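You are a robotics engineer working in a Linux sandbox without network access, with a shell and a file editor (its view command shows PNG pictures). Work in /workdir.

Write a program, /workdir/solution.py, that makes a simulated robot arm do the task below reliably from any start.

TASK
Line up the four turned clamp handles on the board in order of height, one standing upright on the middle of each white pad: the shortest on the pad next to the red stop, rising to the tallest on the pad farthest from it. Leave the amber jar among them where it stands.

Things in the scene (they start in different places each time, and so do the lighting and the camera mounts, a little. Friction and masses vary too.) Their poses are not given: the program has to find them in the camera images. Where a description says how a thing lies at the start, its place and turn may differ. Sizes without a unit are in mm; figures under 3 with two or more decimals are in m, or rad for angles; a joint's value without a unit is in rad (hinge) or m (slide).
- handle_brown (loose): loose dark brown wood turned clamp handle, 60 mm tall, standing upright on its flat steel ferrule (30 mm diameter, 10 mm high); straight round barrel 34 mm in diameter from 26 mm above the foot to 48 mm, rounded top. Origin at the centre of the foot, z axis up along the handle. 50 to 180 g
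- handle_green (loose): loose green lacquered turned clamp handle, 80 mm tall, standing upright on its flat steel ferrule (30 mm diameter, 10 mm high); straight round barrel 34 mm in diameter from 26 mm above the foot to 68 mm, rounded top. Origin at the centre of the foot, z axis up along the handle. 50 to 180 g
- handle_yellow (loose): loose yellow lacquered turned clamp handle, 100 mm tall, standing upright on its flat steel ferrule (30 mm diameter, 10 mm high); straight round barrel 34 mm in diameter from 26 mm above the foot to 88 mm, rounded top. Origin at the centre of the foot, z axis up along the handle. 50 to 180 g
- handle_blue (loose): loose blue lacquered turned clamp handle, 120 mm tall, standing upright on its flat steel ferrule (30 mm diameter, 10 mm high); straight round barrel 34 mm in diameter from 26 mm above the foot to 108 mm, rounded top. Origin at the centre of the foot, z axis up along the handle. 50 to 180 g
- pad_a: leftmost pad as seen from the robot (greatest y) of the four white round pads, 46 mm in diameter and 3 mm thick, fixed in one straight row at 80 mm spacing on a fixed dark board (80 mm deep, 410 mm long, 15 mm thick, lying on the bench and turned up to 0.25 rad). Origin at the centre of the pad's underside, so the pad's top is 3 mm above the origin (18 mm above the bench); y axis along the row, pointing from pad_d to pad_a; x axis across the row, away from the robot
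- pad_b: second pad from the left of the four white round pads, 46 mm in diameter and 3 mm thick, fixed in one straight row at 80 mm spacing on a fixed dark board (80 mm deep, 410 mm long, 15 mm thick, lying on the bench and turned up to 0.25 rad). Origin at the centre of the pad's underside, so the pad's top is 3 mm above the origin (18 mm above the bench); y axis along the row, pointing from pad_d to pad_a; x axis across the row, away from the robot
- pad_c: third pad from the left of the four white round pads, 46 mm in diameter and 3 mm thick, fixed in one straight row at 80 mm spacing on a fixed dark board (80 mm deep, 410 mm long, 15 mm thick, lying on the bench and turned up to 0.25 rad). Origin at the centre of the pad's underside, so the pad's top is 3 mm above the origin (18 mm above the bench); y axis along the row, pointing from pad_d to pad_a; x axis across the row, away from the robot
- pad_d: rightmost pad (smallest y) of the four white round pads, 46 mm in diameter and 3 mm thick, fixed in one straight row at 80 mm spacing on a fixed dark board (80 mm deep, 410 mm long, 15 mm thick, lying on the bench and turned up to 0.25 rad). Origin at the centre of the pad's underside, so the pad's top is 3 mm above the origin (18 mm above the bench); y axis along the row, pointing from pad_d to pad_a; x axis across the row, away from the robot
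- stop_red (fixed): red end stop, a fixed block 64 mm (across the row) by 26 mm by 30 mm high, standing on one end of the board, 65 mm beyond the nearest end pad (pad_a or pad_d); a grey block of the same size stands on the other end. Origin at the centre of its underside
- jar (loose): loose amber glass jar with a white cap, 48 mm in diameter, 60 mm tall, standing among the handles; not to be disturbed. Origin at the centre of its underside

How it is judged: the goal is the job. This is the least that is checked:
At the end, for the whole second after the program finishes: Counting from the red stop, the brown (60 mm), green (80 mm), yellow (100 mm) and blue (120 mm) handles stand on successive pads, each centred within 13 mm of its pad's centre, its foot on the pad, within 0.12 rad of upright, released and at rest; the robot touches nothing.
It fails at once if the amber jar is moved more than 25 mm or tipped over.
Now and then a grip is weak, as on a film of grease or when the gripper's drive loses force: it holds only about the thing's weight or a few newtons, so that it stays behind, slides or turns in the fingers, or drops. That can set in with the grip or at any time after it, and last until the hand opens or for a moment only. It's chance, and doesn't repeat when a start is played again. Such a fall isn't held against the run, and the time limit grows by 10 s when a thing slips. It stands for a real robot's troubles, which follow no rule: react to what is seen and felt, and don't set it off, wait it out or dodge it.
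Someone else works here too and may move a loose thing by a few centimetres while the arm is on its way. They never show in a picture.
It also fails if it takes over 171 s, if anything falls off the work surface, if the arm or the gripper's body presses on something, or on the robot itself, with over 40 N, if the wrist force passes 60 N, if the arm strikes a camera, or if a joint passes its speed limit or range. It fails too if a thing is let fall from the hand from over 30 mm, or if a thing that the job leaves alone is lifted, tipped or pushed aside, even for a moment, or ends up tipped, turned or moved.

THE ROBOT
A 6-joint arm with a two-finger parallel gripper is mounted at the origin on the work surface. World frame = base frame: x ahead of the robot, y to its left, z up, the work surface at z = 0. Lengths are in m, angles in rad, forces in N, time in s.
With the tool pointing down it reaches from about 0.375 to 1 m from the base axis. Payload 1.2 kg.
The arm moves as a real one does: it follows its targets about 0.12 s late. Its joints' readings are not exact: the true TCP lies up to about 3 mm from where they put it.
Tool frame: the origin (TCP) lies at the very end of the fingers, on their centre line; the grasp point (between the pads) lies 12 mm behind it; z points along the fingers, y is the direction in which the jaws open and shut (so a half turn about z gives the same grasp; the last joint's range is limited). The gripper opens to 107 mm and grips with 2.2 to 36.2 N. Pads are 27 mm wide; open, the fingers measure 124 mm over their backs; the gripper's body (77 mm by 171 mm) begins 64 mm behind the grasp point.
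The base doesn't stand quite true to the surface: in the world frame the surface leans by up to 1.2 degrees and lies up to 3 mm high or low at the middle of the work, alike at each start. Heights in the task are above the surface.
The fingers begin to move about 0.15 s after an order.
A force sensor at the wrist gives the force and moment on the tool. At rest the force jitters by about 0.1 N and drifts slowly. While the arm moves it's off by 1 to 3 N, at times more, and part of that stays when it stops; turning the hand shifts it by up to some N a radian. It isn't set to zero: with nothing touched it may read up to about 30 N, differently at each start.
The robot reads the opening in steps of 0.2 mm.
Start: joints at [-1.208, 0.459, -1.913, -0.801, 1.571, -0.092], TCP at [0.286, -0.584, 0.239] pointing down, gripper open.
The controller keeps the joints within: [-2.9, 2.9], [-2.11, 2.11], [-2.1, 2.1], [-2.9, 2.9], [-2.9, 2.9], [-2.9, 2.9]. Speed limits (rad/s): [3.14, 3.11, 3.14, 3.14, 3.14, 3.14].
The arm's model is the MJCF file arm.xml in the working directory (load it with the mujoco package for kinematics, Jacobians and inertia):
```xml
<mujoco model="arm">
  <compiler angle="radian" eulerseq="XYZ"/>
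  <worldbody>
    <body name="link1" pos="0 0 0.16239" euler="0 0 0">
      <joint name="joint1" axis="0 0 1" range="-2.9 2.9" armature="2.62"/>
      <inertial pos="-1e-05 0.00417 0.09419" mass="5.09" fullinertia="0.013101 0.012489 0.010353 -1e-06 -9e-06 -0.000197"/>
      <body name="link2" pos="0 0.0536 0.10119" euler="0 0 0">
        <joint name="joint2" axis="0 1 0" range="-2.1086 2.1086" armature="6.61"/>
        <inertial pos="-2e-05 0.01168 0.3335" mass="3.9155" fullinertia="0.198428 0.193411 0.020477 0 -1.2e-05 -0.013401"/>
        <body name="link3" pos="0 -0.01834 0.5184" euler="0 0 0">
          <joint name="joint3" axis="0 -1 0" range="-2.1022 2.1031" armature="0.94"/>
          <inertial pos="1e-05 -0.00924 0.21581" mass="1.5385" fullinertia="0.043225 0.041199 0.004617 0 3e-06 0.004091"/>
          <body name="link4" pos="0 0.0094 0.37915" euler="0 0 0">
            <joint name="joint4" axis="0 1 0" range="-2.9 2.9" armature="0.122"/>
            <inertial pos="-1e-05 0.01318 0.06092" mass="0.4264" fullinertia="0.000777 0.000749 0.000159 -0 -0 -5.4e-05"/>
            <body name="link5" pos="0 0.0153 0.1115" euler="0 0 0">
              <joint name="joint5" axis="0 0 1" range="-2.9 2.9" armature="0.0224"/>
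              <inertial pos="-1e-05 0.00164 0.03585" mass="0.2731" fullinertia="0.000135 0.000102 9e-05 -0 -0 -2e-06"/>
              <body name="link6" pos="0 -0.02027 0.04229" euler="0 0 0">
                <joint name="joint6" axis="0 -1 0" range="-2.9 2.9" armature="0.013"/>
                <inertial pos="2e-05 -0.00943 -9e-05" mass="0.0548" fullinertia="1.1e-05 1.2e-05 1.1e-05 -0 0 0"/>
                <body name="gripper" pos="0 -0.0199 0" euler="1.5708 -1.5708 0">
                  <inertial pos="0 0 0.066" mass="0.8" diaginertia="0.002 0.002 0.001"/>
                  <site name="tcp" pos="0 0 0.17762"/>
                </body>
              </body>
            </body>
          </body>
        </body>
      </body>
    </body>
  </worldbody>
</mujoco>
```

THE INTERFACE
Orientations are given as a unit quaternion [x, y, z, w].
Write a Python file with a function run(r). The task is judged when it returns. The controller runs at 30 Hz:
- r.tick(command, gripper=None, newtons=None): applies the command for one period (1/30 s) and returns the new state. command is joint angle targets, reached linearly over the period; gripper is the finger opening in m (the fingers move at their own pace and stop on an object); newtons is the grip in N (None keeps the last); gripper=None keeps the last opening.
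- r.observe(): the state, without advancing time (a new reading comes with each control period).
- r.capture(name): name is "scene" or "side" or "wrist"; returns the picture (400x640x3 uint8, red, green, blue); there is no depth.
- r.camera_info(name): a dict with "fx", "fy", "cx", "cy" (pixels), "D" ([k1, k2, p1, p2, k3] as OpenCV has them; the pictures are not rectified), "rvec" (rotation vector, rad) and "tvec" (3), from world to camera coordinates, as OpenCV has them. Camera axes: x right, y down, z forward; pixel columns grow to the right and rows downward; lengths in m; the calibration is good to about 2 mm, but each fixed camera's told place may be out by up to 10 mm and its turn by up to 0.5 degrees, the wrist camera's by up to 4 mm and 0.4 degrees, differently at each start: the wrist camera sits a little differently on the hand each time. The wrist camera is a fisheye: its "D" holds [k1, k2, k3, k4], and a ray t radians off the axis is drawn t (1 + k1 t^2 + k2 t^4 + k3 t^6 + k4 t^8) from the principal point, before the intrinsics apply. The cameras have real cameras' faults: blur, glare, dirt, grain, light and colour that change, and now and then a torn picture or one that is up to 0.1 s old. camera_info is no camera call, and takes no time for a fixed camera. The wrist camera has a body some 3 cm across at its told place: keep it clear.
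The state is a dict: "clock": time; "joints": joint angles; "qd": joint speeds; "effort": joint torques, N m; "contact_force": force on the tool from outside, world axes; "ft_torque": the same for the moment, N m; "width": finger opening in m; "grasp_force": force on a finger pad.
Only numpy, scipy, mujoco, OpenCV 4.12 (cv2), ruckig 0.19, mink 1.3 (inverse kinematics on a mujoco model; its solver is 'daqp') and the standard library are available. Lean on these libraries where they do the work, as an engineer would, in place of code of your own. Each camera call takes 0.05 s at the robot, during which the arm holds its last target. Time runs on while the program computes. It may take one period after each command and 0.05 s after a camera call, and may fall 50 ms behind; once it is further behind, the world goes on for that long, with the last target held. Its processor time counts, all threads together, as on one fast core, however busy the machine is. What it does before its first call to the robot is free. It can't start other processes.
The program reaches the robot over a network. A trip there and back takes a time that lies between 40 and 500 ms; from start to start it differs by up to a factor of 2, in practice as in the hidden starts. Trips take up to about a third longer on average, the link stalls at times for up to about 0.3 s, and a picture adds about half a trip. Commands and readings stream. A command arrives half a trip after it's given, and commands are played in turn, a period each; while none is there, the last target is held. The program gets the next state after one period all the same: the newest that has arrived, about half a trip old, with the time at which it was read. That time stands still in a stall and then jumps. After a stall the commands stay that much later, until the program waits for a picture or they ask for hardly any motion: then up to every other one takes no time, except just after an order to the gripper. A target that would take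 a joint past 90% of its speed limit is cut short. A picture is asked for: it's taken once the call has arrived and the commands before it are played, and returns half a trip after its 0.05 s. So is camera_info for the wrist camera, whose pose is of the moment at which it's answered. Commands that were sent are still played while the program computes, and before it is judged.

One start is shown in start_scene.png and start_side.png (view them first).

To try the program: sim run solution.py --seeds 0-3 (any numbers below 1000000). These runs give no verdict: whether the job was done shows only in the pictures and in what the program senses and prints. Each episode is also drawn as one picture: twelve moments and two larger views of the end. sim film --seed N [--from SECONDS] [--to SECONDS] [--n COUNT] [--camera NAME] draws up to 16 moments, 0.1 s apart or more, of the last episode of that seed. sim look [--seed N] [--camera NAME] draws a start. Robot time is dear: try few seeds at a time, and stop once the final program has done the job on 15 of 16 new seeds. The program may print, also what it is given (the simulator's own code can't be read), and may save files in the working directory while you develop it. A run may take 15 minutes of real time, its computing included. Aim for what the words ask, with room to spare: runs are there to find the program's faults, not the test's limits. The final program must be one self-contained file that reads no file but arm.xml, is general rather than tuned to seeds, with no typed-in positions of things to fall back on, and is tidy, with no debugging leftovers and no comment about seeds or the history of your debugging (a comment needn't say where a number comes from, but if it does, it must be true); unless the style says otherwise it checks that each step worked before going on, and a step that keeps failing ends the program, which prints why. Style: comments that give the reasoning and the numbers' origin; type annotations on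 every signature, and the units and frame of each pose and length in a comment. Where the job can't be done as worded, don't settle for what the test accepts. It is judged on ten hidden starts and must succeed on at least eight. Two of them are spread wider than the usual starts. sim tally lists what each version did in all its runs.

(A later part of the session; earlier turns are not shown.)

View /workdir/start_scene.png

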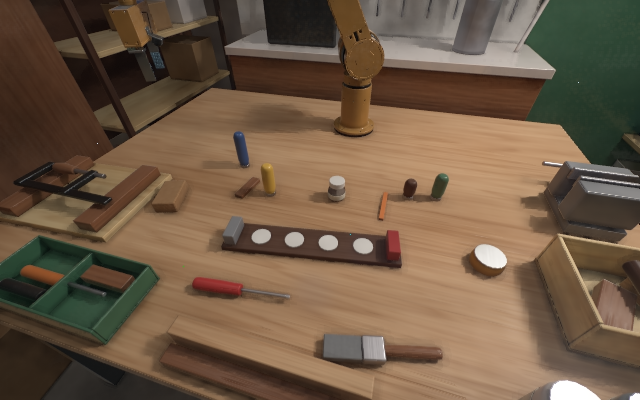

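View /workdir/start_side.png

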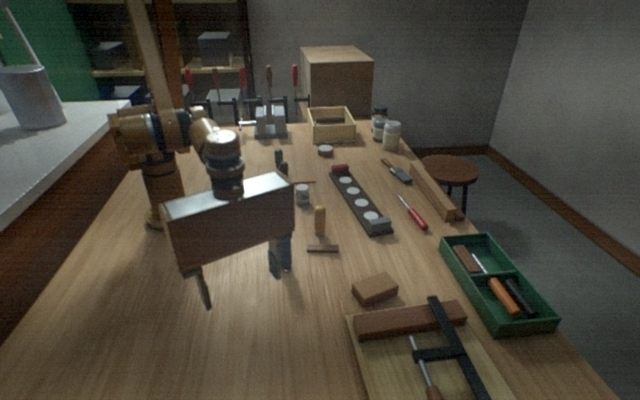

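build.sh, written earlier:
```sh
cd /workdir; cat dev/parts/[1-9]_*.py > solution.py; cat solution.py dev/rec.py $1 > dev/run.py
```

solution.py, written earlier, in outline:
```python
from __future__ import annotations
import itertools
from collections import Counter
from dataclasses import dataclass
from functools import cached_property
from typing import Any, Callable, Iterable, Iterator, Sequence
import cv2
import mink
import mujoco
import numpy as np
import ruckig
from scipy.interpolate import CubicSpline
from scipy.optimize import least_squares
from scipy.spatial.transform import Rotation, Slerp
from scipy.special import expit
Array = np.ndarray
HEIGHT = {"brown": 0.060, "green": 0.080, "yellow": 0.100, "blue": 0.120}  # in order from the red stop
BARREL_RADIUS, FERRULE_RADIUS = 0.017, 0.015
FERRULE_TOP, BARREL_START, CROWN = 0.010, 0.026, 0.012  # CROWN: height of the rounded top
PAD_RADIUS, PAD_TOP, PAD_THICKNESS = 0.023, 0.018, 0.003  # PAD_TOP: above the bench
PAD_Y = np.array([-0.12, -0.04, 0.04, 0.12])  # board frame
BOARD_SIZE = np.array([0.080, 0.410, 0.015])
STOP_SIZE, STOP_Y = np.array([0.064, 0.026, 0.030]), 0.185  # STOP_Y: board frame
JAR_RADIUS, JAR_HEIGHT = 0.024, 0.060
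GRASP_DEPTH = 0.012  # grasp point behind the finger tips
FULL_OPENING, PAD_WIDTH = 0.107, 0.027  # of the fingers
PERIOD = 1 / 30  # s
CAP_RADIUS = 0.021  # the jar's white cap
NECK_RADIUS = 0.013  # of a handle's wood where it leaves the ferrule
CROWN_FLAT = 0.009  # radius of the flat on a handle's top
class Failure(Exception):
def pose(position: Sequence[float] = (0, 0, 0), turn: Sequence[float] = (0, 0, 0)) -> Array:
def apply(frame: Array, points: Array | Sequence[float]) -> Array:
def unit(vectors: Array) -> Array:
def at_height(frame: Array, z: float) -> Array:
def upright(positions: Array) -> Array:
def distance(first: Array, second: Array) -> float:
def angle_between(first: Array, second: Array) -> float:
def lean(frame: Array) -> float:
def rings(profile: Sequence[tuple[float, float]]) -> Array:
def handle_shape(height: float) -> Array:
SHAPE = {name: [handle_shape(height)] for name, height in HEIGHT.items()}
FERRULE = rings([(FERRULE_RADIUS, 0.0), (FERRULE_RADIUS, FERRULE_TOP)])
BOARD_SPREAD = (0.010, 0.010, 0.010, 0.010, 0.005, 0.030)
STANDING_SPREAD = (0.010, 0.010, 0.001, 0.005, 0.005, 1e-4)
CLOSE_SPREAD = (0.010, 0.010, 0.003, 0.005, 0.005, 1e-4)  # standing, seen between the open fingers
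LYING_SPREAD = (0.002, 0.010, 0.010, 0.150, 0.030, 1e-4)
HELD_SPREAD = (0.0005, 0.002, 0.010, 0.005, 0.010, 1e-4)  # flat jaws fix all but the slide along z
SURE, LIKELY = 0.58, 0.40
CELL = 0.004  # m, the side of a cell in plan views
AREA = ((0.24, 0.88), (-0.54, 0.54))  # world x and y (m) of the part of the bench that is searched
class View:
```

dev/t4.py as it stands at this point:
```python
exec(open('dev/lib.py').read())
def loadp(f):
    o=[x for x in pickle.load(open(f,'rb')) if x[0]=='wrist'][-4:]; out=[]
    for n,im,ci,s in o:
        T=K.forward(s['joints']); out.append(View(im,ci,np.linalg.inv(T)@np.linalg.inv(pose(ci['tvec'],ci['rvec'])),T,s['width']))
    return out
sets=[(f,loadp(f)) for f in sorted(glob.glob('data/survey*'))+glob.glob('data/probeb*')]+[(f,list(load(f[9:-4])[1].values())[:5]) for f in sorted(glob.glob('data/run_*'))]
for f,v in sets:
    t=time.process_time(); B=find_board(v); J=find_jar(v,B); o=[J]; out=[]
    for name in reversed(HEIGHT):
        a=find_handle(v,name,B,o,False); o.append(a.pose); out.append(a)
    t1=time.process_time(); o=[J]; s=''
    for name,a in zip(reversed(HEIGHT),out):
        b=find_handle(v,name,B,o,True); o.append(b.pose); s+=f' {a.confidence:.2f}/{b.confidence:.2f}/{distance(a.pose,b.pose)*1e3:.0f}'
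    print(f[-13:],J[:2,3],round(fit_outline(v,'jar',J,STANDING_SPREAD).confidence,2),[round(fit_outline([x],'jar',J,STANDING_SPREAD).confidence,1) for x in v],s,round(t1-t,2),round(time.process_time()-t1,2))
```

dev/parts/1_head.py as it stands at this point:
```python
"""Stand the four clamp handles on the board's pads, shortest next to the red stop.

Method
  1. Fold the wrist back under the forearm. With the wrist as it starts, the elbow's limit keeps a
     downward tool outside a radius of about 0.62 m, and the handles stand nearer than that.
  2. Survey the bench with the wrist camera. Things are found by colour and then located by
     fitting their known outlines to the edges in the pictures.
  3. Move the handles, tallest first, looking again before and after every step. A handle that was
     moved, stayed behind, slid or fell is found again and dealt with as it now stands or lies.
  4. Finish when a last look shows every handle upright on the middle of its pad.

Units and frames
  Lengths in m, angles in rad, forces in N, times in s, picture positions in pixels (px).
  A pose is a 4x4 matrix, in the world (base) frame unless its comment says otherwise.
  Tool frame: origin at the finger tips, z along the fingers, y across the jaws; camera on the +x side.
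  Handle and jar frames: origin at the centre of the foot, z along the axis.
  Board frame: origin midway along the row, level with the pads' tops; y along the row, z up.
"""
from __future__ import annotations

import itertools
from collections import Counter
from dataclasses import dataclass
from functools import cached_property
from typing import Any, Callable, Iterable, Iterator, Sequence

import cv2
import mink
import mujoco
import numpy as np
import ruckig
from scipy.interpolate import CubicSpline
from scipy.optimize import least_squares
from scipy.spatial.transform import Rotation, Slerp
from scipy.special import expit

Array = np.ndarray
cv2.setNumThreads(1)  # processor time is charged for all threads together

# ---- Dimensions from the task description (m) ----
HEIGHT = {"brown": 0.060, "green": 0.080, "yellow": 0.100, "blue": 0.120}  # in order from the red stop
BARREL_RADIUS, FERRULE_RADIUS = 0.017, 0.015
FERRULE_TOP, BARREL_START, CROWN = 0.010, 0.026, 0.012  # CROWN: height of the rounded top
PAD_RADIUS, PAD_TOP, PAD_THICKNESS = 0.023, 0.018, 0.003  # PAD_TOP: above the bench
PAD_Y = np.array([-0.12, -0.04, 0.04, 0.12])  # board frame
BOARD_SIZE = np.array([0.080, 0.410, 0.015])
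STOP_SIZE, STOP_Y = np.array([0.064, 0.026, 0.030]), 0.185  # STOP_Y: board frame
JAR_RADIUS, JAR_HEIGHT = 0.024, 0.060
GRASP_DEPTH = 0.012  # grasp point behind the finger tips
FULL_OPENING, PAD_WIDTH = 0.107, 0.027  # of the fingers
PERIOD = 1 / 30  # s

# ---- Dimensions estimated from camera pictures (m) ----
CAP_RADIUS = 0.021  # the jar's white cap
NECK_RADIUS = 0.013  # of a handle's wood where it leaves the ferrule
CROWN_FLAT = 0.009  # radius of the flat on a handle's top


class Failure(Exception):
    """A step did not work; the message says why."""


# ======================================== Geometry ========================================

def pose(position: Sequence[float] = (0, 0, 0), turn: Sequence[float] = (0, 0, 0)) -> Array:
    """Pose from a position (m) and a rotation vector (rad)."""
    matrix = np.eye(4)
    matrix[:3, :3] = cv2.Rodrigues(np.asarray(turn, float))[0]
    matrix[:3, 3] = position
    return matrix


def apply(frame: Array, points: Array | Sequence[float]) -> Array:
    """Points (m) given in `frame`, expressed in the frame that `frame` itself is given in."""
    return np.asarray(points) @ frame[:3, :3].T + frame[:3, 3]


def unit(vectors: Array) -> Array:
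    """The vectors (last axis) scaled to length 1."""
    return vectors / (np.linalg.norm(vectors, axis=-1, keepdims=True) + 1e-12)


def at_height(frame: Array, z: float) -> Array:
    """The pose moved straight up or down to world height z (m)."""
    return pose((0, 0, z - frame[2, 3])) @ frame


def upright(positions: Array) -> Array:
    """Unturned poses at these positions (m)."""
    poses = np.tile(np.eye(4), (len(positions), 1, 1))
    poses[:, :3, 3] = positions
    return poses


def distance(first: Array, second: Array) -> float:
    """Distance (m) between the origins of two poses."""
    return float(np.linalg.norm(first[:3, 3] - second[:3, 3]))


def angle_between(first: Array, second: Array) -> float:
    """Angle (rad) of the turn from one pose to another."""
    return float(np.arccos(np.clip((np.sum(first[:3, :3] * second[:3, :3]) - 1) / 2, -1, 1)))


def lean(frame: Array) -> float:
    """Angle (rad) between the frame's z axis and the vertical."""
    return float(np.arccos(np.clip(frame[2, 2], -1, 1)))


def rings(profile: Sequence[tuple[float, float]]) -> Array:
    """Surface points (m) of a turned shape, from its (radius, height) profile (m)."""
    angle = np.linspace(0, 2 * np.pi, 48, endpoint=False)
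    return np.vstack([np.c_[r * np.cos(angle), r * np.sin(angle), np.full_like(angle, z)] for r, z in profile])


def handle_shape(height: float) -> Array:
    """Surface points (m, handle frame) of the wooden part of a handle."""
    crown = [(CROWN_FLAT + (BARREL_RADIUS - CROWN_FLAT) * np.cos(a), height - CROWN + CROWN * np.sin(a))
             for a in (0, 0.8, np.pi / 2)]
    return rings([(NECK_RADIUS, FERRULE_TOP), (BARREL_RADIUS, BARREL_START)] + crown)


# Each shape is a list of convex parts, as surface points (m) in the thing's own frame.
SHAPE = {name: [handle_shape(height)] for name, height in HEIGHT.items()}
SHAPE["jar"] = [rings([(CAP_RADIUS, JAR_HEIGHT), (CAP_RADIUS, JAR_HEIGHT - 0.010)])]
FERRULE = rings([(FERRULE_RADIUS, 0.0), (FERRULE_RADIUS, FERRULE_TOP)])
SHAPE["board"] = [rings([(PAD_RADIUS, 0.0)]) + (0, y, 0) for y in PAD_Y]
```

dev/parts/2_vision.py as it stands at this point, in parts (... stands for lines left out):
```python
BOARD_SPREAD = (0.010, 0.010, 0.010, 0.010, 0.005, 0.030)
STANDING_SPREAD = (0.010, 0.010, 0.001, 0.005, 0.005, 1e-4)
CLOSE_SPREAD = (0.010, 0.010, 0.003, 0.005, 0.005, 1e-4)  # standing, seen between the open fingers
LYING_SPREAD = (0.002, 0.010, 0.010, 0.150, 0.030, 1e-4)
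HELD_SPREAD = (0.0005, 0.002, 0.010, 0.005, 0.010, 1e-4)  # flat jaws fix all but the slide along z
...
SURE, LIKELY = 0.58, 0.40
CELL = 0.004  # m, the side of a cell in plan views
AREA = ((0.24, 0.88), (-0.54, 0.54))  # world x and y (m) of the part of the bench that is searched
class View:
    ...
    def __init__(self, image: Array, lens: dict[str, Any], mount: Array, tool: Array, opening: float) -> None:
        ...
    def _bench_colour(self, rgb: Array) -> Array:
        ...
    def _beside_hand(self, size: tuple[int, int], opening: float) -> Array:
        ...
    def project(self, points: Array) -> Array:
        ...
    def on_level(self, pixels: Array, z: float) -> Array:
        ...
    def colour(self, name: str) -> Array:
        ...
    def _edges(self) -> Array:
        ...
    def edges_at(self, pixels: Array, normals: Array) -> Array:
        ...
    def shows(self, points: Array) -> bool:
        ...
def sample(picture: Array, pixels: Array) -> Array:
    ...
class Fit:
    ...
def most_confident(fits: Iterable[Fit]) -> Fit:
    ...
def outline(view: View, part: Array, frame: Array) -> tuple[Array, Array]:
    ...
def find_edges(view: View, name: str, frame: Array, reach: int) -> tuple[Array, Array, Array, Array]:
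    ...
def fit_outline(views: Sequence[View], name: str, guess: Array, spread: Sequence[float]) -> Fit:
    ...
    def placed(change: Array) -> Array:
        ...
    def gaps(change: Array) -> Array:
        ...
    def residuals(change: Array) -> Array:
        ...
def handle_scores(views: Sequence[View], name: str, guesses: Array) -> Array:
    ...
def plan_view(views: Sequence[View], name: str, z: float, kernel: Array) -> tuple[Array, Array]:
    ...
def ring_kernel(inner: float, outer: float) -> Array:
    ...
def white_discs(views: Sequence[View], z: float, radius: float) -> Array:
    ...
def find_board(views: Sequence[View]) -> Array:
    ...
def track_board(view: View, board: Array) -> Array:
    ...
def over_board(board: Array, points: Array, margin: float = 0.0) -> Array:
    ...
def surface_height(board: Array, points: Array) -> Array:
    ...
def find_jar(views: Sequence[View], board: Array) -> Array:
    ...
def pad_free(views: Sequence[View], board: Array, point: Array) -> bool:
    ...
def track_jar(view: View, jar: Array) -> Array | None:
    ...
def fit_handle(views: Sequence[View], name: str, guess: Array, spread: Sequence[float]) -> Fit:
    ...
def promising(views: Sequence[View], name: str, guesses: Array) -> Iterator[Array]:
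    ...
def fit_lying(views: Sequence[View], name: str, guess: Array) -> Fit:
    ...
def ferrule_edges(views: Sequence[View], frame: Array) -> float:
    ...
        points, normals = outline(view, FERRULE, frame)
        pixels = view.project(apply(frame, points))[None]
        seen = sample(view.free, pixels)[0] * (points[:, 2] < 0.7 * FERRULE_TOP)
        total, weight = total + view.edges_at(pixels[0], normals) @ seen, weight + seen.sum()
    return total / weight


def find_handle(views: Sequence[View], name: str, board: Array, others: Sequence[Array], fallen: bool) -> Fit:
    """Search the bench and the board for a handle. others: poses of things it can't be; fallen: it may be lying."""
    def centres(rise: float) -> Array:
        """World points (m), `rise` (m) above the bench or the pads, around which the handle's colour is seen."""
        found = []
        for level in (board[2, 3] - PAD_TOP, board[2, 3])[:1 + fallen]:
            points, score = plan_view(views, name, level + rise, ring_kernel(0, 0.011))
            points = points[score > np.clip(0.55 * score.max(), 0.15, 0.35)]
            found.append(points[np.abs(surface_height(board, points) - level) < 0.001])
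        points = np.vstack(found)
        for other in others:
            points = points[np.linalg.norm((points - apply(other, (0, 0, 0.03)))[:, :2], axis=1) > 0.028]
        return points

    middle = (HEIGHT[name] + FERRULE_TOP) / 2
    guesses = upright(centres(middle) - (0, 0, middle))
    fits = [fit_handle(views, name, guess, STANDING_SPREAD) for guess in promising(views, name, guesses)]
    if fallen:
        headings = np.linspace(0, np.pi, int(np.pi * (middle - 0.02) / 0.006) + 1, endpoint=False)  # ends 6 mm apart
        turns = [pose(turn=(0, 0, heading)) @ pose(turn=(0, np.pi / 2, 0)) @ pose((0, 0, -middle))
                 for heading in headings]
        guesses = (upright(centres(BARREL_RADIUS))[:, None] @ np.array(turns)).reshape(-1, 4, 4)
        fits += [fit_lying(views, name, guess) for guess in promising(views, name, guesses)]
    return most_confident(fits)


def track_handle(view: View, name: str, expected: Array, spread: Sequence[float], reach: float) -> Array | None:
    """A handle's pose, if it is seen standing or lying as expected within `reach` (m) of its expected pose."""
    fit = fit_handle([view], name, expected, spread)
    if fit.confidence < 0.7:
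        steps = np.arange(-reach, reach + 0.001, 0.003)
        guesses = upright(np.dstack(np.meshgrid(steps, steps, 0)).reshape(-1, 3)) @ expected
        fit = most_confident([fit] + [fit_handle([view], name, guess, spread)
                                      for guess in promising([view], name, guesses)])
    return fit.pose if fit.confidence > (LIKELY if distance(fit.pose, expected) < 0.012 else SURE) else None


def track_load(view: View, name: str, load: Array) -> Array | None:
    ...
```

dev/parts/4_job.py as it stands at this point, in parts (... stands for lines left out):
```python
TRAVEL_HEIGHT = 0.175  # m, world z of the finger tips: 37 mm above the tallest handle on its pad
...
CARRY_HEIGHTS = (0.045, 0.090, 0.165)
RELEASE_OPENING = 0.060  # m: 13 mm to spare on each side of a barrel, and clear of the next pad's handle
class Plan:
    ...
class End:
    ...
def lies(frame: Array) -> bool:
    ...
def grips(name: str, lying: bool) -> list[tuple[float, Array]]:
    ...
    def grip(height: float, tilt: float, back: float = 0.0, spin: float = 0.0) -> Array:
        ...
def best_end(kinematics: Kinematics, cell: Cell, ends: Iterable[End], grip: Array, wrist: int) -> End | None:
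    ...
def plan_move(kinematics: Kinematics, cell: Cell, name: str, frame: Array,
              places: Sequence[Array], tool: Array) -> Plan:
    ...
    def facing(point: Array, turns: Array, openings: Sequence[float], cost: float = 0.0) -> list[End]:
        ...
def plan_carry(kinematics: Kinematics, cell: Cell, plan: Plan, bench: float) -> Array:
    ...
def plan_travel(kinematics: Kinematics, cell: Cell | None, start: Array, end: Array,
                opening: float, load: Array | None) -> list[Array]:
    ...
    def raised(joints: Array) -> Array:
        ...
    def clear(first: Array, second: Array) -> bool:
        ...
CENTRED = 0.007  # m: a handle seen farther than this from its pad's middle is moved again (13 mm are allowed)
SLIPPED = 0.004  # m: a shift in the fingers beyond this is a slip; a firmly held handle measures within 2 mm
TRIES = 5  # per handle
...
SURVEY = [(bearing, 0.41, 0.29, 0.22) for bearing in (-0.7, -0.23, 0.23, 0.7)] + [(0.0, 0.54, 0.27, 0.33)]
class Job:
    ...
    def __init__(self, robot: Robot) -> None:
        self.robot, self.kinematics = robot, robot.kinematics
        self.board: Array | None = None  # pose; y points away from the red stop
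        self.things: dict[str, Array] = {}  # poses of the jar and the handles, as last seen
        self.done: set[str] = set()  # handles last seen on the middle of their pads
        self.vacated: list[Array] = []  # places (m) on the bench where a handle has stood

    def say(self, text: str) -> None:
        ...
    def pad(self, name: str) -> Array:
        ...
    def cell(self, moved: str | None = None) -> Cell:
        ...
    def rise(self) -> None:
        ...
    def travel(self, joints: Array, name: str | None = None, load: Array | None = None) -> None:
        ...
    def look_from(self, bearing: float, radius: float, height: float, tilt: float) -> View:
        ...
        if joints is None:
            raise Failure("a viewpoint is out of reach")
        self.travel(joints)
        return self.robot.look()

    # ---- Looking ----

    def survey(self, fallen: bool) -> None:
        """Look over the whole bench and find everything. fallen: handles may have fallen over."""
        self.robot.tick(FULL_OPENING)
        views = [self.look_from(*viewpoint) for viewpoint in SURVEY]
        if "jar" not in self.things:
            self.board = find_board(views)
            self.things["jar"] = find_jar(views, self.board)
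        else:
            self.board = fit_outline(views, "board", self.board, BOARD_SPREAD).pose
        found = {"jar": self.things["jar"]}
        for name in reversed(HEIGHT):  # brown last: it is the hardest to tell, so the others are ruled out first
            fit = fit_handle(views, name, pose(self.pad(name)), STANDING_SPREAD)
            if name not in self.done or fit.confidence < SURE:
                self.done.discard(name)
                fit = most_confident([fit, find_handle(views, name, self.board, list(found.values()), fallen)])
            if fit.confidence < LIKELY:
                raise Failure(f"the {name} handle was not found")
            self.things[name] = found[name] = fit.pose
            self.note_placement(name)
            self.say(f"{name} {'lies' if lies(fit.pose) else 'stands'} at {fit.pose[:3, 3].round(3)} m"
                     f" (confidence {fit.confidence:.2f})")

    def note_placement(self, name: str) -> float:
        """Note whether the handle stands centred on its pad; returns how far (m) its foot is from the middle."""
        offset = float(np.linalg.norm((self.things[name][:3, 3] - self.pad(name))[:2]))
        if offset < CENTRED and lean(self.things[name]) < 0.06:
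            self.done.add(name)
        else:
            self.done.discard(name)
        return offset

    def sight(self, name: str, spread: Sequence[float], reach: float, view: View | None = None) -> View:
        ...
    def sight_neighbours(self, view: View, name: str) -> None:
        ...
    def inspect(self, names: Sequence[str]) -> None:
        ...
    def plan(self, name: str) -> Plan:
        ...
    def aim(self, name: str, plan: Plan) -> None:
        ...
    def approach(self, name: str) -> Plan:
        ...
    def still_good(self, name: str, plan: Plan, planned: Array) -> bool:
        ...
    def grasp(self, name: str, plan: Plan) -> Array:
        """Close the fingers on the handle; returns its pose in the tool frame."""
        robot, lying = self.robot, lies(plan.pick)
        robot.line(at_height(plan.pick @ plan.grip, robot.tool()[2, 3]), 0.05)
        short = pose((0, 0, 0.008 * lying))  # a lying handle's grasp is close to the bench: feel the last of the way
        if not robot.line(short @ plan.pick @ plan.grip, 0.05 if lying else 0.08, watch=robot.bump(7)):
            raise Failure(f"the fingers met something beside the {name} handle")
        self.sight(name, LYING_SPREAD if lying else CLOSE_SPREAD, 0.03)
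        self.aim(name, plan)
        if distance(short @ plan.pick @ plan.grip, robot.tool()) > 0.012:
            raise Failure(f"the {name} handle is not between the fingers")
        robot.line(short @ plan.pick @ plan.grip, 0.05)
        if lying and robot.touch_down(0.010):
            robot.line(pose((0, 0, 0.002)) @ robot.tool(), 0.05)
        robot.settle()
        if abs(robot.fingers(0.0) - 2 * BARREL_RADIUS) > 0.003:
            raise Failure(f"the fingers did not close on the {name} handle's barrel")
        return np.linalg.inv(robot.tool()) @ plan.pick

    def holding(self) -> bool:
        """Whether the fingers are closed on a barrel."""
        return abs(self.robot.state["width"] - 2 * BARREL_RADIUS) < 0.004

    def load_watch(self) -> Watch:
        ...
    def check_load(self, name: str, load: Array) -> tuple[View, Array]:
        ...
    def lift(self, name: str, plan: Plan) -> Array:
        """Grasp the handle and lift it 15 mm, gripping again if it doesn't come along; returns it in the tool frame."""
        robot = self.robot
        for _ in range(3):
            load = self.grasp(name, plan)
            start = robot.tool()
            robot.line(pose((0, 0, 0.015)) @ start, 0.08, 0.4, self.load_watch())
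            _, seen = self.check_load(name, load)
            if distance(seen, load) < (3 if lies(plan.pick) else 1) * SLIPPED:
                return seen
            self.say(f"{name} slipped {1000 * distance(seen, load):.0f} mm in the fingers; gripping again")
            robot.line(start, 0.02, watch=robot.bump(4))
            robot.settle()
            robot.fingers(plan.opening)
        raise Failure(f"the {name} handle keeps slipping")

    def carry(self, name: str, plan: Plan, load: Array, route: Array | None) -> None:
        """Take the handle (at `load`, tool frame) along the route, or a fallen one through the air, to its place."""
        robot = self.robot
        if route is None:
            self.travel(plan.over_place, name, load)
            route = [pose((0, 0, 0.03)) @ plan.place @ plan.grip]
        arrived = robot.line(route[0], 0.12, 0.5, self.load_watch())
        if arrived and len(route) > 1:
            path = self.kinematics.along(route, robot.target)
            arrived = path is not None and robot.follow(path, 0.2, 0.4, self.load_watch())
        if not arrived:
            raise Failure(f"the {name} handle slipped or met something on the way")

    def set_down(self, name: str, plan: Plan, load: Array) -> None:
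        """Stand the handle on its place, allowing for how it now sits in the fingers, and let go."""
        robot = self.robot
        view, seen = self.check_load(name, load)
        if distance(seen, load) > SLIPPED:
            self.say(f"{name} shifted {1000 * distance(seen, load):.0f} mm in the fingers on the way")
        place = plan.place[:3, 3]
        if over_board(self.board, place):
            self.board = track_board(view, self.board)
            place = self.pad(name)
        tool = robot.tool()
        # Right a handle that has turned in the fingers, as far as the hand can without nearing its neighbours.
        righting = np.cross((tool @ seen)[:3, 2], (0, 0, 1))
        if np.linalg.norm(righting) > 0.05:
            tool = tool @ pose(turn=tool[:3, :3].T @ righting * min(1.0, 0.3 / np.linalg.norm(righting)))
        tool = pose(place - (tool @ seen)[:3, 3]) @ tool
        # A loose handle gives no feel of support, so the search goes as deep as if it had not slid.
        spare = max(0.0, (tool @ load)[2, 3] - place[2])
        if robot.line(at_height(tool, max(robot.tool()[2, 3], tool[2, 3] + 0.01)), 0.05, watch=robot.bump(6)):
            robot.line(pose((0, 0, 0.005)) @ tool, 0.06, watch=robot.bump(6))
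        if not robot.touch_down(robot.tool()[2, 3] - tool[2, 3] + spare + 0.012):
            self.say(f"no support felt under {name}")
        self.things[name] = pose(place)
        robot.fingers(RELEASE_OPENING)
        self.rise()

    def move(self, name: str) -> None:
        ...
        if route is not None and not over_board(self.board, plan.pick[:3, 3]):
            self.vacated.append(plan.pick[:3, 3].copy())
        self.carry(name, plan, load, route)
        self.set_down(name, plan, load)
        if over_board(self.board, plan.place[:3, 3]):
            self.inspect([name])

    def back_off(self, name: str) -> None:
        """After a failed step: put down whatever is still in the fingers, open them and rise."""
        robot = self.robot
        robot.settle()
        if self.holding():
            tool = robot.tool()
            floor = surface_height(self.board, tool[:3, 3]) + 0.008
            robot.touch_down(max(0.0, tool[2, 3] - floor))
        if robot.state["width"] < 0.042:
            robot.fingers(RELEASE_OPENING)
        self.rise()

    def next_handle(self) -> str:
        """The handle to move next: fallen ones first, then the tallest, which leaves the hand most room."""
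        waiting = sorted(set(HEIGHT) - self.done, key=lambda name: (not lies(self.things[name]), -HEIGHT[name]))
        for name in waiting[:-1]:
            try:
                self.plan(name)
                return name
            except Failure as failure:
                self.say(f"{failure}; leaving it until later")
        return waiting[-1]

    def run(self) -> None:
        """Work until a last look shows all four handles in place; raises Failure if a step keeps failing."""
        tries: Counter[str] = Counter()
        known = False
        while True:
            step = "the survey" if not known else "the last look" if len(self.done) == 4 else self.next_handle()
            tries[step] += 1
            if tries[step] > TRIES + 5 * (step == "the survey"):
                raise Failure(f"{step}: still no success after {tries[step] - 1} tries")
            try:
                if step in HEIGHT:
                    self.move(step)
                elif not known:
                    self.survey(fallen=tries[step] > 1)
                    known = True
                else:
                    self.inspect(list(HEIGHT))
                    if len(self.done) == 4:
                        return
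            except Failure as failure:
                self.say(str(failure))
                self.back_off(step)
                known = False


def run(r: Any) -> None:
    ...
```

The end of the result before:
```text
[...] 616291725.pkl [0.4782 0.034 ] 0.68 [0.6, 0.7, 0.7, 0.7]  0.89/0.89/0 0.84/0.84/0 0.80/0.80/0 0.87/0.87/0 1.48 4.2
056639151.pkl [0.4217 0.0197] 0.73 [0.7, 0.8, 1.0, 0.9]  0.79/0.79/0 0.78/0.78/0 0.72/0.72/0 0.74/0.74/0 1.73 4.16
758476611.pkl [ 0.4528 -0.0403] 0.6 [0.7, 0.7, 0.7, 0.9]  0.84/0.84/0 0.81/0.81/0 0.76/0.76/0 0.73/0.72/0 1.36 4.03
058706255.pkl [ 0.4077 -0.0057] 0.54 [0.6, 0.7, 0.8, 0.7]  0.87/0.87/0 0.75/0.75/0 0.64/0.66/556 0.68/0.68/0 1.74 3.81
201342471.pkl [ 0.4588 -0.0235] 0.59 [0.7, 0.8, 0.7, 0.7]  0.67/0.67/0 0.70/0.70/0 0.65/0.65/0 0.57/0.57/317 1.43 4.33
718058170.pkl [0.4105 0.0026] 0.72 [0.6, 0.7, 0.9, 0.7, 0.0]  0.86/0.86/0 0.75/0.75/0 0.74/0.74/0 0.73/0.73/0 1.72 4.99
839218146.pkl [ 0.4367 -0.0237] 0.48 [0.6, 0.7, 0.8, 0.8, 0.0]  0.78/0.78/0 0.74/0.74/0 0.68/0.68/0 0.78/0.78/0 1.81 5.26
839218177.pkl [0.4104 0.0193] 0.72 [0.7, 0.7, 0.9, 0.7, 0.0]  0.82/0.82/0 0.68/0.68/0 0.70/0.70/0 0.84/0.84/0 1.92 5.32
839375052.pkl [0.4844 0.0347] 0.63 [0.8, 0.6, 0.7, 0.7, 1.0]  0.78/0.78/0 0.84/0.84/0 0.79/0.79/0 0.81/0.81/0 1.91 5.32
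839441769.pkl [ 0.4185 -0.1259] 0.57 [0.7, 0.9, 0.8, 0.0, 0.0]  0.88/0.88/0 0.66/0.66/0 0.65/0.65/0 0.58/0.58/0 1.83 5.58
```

```bash
cd /workdir; cat > dev/t5.py <<'E'
exec(open('dev/t4.py').read().split('for f,v in sets')[0])
import solution
data=[(v,find_jar(v,find_board(v))) for f,v in sets]
for r in (.020,.021,.022):
    for h in (.006,.010,.012,.014,.016):
        SHAPE['jar']=[rings([(r,.06),(r,.06-h)])]
        c=[fit_outline([x],'jar',J,STANDING_SPREAD).confidence for v,J in data for x in v if x.shows(apply(J,[(0,0,.06)]))]
        print(r,h,np.percentile(c,[5,25,50]).round(2))
E
python dev/t5.py
```

```text
0.02 0.006 [0.71 0.8  0.88]
0.02 0.01 [0.59 0.66 0.69]
0.02 0.012 [0.6  0.63 0.66]
0.02 0.014 [0.62 0.66 0.7 ]
0.02 0.016 [0.62 0.69 0.75]
0.021 0.006 [0.66 0.7  0.72]
0.021 0.01 [0.6  0.67 0.72]
0.021 0.012 [0.6  0.71 0.81]
0.021 0.014 [0.68 0.77 0.84]
0.021 0.016 [0.7  0.8  0.89]
0.022 0.006 [0.54 0.64 0.69]
0.022 0.01 [0.62 0.72 0.86]
0.022 0.012 [0.67 0.8  0.9 ]
0.022 0.014 [0.64 0.79 0.89]
0.022 0.016 [0.58 0.73 0.79]
```

```bash
cd /workdir; python - <<'E'
s=open('dev/parts/1_head.py').read()
s=s.replace("CAP_RADIUS = 0.021  # the jar's white cap","CAP_RADIUS, CAP_HEIGHT = 0.0215, 0.014  # the jar's white cap").replace("JAR_HEIGHT - 0.010","JAR_HEIGHT - CAP_HEIGHT")
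open('dev/parts/1_head.py','w').write(s)
s=open('dev/parts/2_vision.py').read()
a=s.index("def find_handle"); b=s.index("def track_handle")
s=s[:a]+'''def confirm(views: Sequence[View], name: str, frame: Array) -> Fit:
    """A handle's pose, with the mean confidence of the single views that show it.

    Each view may shift it a little, as the arm's errors differ between viewpoints by some millimetres.
    """
    ends = apply(frame, [(0, 0, BARREL_START), (0, 0, HEIGHT[name] - CROWN)])
    spread = (0.003, 0.003, 0.003, 0.02, 0.02, 1e-4)
    marks = sorted(fit_handle([view], name, frame, spread).confidence for view in views if view.shows(ends))
    if len(marks) > 2:
        marks = marks[1:]  # another handle may stand in the way in one of them
    return Fit(frame, sum(marks) / max(len(marks), 1.15))  # one view alone is less convincing


def find_handle(views: Sequence[View], name: str, board: Array, others: Sequence[Array], last: Array | None) -> Fit:
    """Search for a handle. others: poses of things that it can't be.

    last: where (m) it was last seen or lost; it may then be on the board or have fallen over, most likely
    near there. None at the start, when it stands on the bench.
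    """
    def centres(rise: float) -> Array:
        """World points (m), `rise` (m) above the bench or the pads, around which the handle's colour is seen."""
        found = []
        for level in [board[2, 3] - PAD_TOP] + [board[2, 3]] * (last is not None):
            points, score = plan_view(views, name, level + rise, ring_kernel(0, 0.011))
            points = points[score > np.clip(0.55 * score.max(), 0.15, 0.35)]
            found.append(points[np.abs(surface_height(board, points) - level) < 0.001])
        points = np.vstack(found)
        for other in others:
            points = points[np.linalg.norm((points - apply(other, (0, 0, 0.03)))[:, :2], axis=1) > 0.028]
        return points if last is None else points[np.linalg.norm((points - last)[:, :2], axis=1) < 0.4]

    middle = (HEIGHT[name] + FERRULE_TOP) / 2
    guesses = upright(centres(middle) - (0, 0, middle))
    fits = [fit_outline(views, name, guess, STANDING_SPREAD) for guess in promising(views, name, guesses)]
    if last is not None:
        headings = np.linspace(0, np.pi, int(np.pi * (middle - 0.02) / 0.006) + 1, endpoint=False)  # ends 6 mm apart
        turns = [pose(turn=(0, 0, heading)) @ pose(turn=(0, np.pi / 2, 0)) @ pose((0, 0, -middle))
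                 for heading in headings]
        guesses = (upright(centres(BARREL_RADIUS))[:, None] @ np.array(turns)).reshape(-1, 4, 4)
        fits += [fit_lying(views, name, guess) for guess in promising(views, name, guesses)]
    return most_confident(confirm(views, name, fit.pose) for fit in fits)


'''+s[b:]
open('dev/parts/2_vision.py','w').write(s)
s=open('dev/parts/4_job.py').read()
a=s.index("    def survey("); b=s.index("    def note_placement")
s=s[:a]+'''    def survey(self) -> None:
        """Look over the whole bench and find everything."""
        self.robot.tick(FULL_OPENING)
        views = [self.look_from(*viewpoint) for viewpoint in SURVEY]
        if "jar" not in self.things:
            board = find_board(views)
            self.board, self.things["jar"] = board, find_jar(views, board)
        else:
            self.board = fit_outline(views, "board", self.board, BOARD_SPREAD).pose
        found = [self.things["jar"]]
        for name in reversed(HEIGHT):  # brown last: it is the hardest to tell, so the others are ruled out first
            last = self.things.get(name)
            fits = []
            if last is not None and not lies(last):
                last = at_height(last, float(surface_height(self.board, last[:3, 3])))
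                fits.append(confirm(views, name, fit_outline(views, name, last, STANDING_SPREAD).pose))
            if most_confident(fits).confidence < 0.65:
                fits.append(find_handle(views, name, self.board, found, None if last is None else last[:3, 3]))
            fit = most_confident(fits)
            if fit.confidence < LIKELY:
                raise Failure(f"the {name} handle was not found")
            self.things[name] = fit.pose
            found.append(fit.pose)
            self.note_placement(name)
            self.say(f"{name} {'lies' if lies(fit.pose) else 'stands'} at {fit.pose[:3, 3].round(3)} m"
                     f" (confidence {fit.confidence:.2f})")

'''+s[b:]
s=s.replace("self.survey(fallen=tries[step] > 1)","self.survey()")
s=s.replace('''        """Whether the fingers are closed on a barrel."""
        return abs(self.robot.state["width"] - 2 * BARREL_RADIUS) < 0.004''','''        """Whether the fingers are closed on a handle, if only on its rounded top."""
        return 2 * CROWN_FLAT - 0.004 < self.robot.state["width"] < 2 * BARREL_RADIUS + 0.006''')
a=s.index("    def back_off("); b=s.index("    def next_handle")
s=s[:a]+'''    def back_off(self) -> None:
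        """After a failed step: put down whatever is still in the fingers, open them and rise."""
        robot = self.robot
        robot.settle()
        if self.held is not None:
            name, load = self.held
            frame = robot.tool() @ load
            self.things[name] = pose(frame[:3, 3])  # the place to search from
            if self.holding():
                lowest = apply(frame, np.vstack([FERRULE, *SHAPE[name]]))[:, 2].min()
                height = lowest - surface_height(self.board, frame[:3, 3])
                quick = max(0.0, height - 0.06)  # it can't have slid farther than 50 mm
                arrived = robot.line(pose((0, 0, -quick)) @ robot.tool(), 0.05, watch=robot.bump(5))
                robot.touch_down(max(0.0, height - quick + 0.008) * arrived)
            self.release(RELEASE_OPENING)
        self.rise()

'''+s[b:]
s=s.replace("self.back_off(step)","self.back_off()")
s=s.replace('''        self.vacated: list''','''        self.held: tuple[str, Array] | None = None  # the gripped handle, and its pose in the tool frame when gripped
        self.vacated: list''')
s=s.replace('''        if abs(robot.fingers(0.0) - 2 * BARREL_RADIUS) > 0.003:
            raise Failure(f"the fingers did not close on the {name} handle's barrel")
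        return np.linalg.inv(robot.tool()) @ plan.pick
''','''        load = np.linalg.inv(robot.tool()) @ plan.pick
        if abs(robot.fingers(0.0) - 2 * BARREL_RADIUS) > 0.003:
            self.release(plan.opening)
            raise Failure(f"the fingers did not close on the {name} handle's barrel")
        self.held = name, load
        return load

    def release(self, opening: float) -> None:
        """Open the fingers to `opening` (m)."""
        self.held = None
        self.robot.fingers(opening)
''')
s=s.replace("            robot.settle()\n            robot.fingers(plan.opening)","            robot.settle()\n            self.release(plan.opening)").replace("        robot.fingers(RELEASE_OPENING)\n        self.rise()\n\n    def move","        self.release(RELEASE_OPENING)\n        self.rise()\n\n    def move")
s=s.replace("arrived = robot.line(route[0], 0.12","arrived = self.holding() and robot.line(route[0], 0.12")
open('dev/parts/4_job.py','w').write(s)
s=open('dev/t4.py').read().replace("o,False)","o,None)").replace("o,True)","o,a.pose[:3,3])")
open('dev/t4.py','w').write(s)
E
sh dev/build.sh; python dev/t4.py
```

```text
472239263.pkl [ 0.4914 -0.0102] 0.88 [0.8, 0.8, 0.9, 0.9]  0.90/0.90/0 0.82/0.82/0 0.86/0.86/0 0.89/0.89/0 1.48 4.79
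521830543.pkl [ 0.4002 -0.0183] 0.5 [0.7, 0.7, 0.8, 0.9]  0.92/0.92/0 0.88/0.88/0 0.85/0.85/0 0.88/0.88/0 1.74 5.3
616291725.pkl [0.4782 0.0335] 0.82 [0.8, 0.8, 0.8, 0.9]  0.92/0.92/0 0.85/0.85/0 0.82/0.82/0 0.87/0.87/0 1.84 4.92
056639151.pkl [0.4224 0.0195] 0.88 [0.9, 0.9, 0.9, 1.0]  0.87/0.87/0 0.68/0.68/0 0.80/0.80/0 0.85/0.85/0 2.18 4.76
758476611.pkl [ 0.4531 -0.0407] 0.69 [0.7, 0.9, 1.0, 0.9]  0.88/0.88/0 0.84/0.84/0 0.80/0.80/0 0.90/0.90/0 1.89 4.92
058706255.pkl [ 0.4074 -0.0058] 0.6 [0.8, 0.7, 0.8, 0.9]  0.86/0.86/0 0.83/0.83/0 0.64/0.64/0 0.85/0.85/0 2.46 4.64
201342471.pkl [ 0.4587 -0.0238] 0.63 [1.0, 1.0, 1.0, 0.7]  0.85/0.85/0 0.75/0.75/0 0.14/0.47/35 0.71/0.71/0 2.31 4.8
718058170.pkl [0.4105 0.0023] 0.81 [0.7, 0.7, 0.9, 0.9, 0.0]  0.87/0.87/0 0.80/0.80/0 0.82/0.82/0 0.72/0.72/0 2.03 5.47
839218146.pkl [ 0.4364 -0.0237] 0.52 [0.7, 0.9, 1.0, 0.9, 0.0]  0.85/0.85/0 0.82/0.82/0 0.84/0.84/0 0.89/0.89/0 2.06 5.44
839218177.pkl [0.4106 0.0189] 0.78 [0.8, 0.8, 0.9, 0.9, 0.0]  0.87/0.87/0 0.74/0.74/0 0.79/0.79/0 0.87/0.87/0 2.21 5.89
839375052.pkl [0.4839 0.0344] 0.73 [0.8, 0.8, 0.9, 0.9, 0.9]  0.86/0.86/0 0.88/0.88/0 0.84/0.84/0 0.82/0.82/0 2.47 5.86
839441769.pkl [ 0.4184 -0.1261] 0.63 [0.8, 0.9, 1.0, 0.0, 0.0]  0.91/0.91/0 0.84/0.84/0 0.74/0.74/0 0.80/0.80/0 2.5 5.72
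```

```bash
cd /workdir; python - <<'E'
s=open('dev/parts/2_vision.py').read()
s=s.replace("    ends = apply(frame, [(0, 0, BARREL_START), (0, 0, HEIGHT[name] - CROWN)])\n","    middle = apply(frame, [(0, 0, HEIGHT[name] / 2)])\n").replace("view.shows(ends)","view.shows(middle)")
open('dev/parts/2_vision.py','w').write(s)
E
sh dev/build.sh; python dev/t4.py | grep 2013; sim run dev/run.py --seeds 14-17 | tee log2.txt
```

```text
201342471.pkl [ 0.4587 -0.0238] 0.63 [1.0, 1.0, 1.0, 0.7]  0.85/0.85/0 0.75/0.75/0 0.68/0.68/0 0.71/0.71/0 2.07 5.15
seed 14: ran (86.98 s, 5.55 s of it while the program computed)
  peaks (forces smoothed over 0.04 s; joint_speed as a share of its limit): {'wrist_N': 14.21, 'joint_speed': 0.64}
  printed:
    tag 223175555
       9.2 s  blue stands at [ 0.397  0.302 -0.004] m (confidence 0.82)
       9.2 s  yellow stands at [ 0.554  0.121 -0.002] m (confidence 0.81)
       9.2 s  green stands at [ 0.489 -0.133 -0.005] m (confidence 0.82)
       9.2 s  brown stands at [ 0.417 -0.267 -0.003] m (confidence 0.77)
      29.9 s  blue stands 2.6 mm from the middle of its pad
      47.0 s  yellow stands 0.5 mm from the middle of its pad
      62.1 s  green stands 1.2 mm from the middle of its pad
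      69.6 s  brown slipped 5 mm in the fingers; gripping again
      83.8 s  brown stands 1.8 mm from the middle of its pad
      85.4 s  brown stands 2.2 mm from the middle of its pad
      85.4 s  green stands 1.7 mm from the middle of its pad
      85.4 s  yellow stands 1.2 mm from the middle of its pad
      85.4 s  blue stands 3.2 mm from the middle of its pad
      85.4 s  finished: all four handles stand on their pads
seed 15: ran (171.31 s, 16.41 s of it while the program computed)
  peaks (forces smoothed over 0.04 s; joint_speed as a share of its limit): {'wrist_N': 16.9, 'joint_speed': 0.65}
  printed:
    tag 223164259
       9.9 s  blue stands at [ 0.411  0.193 -0.001] m (confidence 0.73)
       9.9 s  yellow stands at [ 0.548 -0.029  0.001] m (confidence 0.80)
       9.9 s  green stands at [ 0.889 -0.426  0.002] m (confidence 0.41)
       9.9 s  brown stands at [ 0.481 -0.322 -0.001] m (confidence 0.70)
      24.2 s  blue shifted 6 mm in the fingers on the way
      30.6 s  blue stands 7.2 mm from the middle of its pad
      44.8 s  blue stands 2.1 mm from the middle of its pad
      60.9 s  yellow stands 0.7 mm from the middle of its pad
      60.9 s  there is no room for the hand to move the green handle; leaving it until later
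      69.3 s  brown slipped 8 mm in the fingers; gripping again
      86.1 s  brown stands 2.5 mm from the middle of its pad
      86.1 s  there is no room for the hand to move the green handle
      95.5 s  blue stands at [ 0.608 -0.136  0.018] m (confidence 0.92)
      95.5 s  yellow stands at [ 0.628 -0.058  0.018] m (confidence 0.85)
      95.5 s  green lies at [ 0.798 -0.354  0.02 ] m (confidence 0.65)
      95.5 s  brown stands at [0.663 0.096 0.019] m (confidence 0.86)
     101.9 s  the green handle is not where it was last seen
     112.7 s  blue stands at [ 0.608 -0.136  0.018] m (confidence 0.92)
     112.7 s  yellow stands at [ 0.628 -0.058  0.018] m (confidence 0.85)
     112.7 s  green lies at [ 0.797 -0.354  0.02 ] m (confidence 0.66)
     112.7 s  brown stands at [0.663 0.096 0.019] m (confidence 0.86)
     119.0 s  the green handle is not where it was last seen
     129.8 s  blue stands at [ 0.609 -0.136  0.018] m (confidence 0.92)
     129.8 s  yellow stands at [ 0.628 -0.058  0.018] m (confidence 0.84)
     129.8 s  green lies at [ 0.798 -0.277  0.02 ] m (confidence 0.64)
     129.8 s  brown stands at [0.663 0.096 0.019] m (confidence 0.86)
     138.0 s  the green handle is not where it was last seen
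     150.6 s  blue stands at [ 0.609 -0.136  0.018] m (confidence 0.92)
     150.6 s  yellow stands at [ 0.628 -0.058  0.018] m (confidence 0.84)
     150.6 s  green lies at [ 0.795 -0.353  0.021] m (confidence 0.66)
     150.6 s  brown stands at [0.663 0.096 0.02 ] m (confidence 0.85)
     157.6 s  the green handle is not where it was last seen
     168.4 s  blue stands at [ 0.609 -0.136  0.018] m (confidence 0.92)
     168.4 s  yellow stands at [ 0.628 -0.058  0.018] m (confidence 0.85)
     168.4 s  green lies at [ 0.797 -0.354  0.02 ] m (confidence 0.65)
     168.4 s  brown stands at [0.664 0.096 0.019] m (confidence 0.86)
     168.4 s  giving up: green: still no success after 5 tries
seed 16: ran (111.07 s, 7.25 s of it while the program computed)
  peaks (forces smoothed over 0.04 s; joint_speed as a share of its limit): {'wrist_N': 22.86, 'joint_speed': 0.64}; upsets: ['handle_brown was moved 20 mm at 13.8 s']
  printed:
    tag 223164054
       9.3 s  blue stands at [ 0.431  0.012 -0.003] m (confidence 0.87)
       9.3 s  yellow stands at [ 0.352 -0.235 -0.002] m (confidence 0.83)
       9.3 s  green stands at [ 0.443  0.32  -0.002] m (confidence 0.82)
       9.3 s  brown stands at [ 0.425 -0.212 -0.003] m (confidence 0.85)
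      26.4 s  blue stands 1.7 mm from the middle of its pad
      44.4 s  yellow stands 1.1 mm from the middle of its pad
      62.8 s  green stands 2.8 mm from the middle of its pad
      70.0 s  brown slipped 11 mm in the fingers; gripping again
      74.6 s  brown slipped 12 mm in the fingers; gripping again
      79.1 s  brown slipped 5 mm in the fingers; gripping again
      81.0 s  the brown handle keeps slipping
      90.2 s  blue stands at [0.569 0.038 0.016] m (confidence 0.91)
      90.2 s  yellow stands at [ 0.565 -0.043  0.015] m (confidence 0.84)
      90.2 s  green stands at [ 0.557 -0.124  0.014] m (confidence 0.89)
      90.2 s  brown stands at [ 0.444 -0.216 -0.003] m (confidence 0.86)
     107.9 s  brown stands 1.0 mm from the middle of its pad
     109.4 s  brown stands 1.1 mm from the middle of its pad
     109.4 s  green stands 2.7 mm from the middle of its pad
     109.4 s  yellow stands 1.6 mm from the middle of its pad
     109.4 s  blue stands 2.2 mm from the middle of its pad
     109.4 s  finished: all four handles stand on their pads
seed 17: ran (88.62 s, 6.12 s of it while the program computed)
  peaks (forces smoothed over 0.04 s; joint_speed as a share of its limit): {'wrist_N': 16.29, 'joint_speed': 0.64}
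  printed:
    tag 223214767
       9.8 s  blue stands at [0.475 0.131 0.001] m (confidence 0.85)
       9.8 s  yellow stands at [ 0.454 -0.219  0.   ] m (confidence 0.81)
       9.8 s  green stands at [0.511 0.272 0.002] m (confidence 0.84)
       9.8 s  brown stands at [ 0.335 -0.328  0.001] m (confidence 0.74)
      29.7 s  blue stands 4.0 mm from the middle of its pad
      46.6 s  yellow stands 0.8 mm from the middle of its pad
      65.5 s  green stands 1.6 mm from the middle of its pad
      85.4 s  brown stands 2.2 mm from the middle of its pad
      87.0 s  brown stands 1.8 mm from the middle of its pad
      87.0 s  green stands 2.7 mm from the middle of its pad
      87.0 s  yellow stands 1.1 mm from the middle of its pad
      87.0 s  blue stands 5.4 mm from the middle of its pad
      87.0 s  finished: all four handles stand on their pads
seed 14 drawn, picture: /workdir/pics/film_17_14.png
seed 15 drawn, picture: /workdir/pics/film_17_15.png
seed 16 drawn, picture: /workdir/pics/film_17_16.png
seed 17 drawn, picture: /workdir/pics/film_17_17.png
4 run
```

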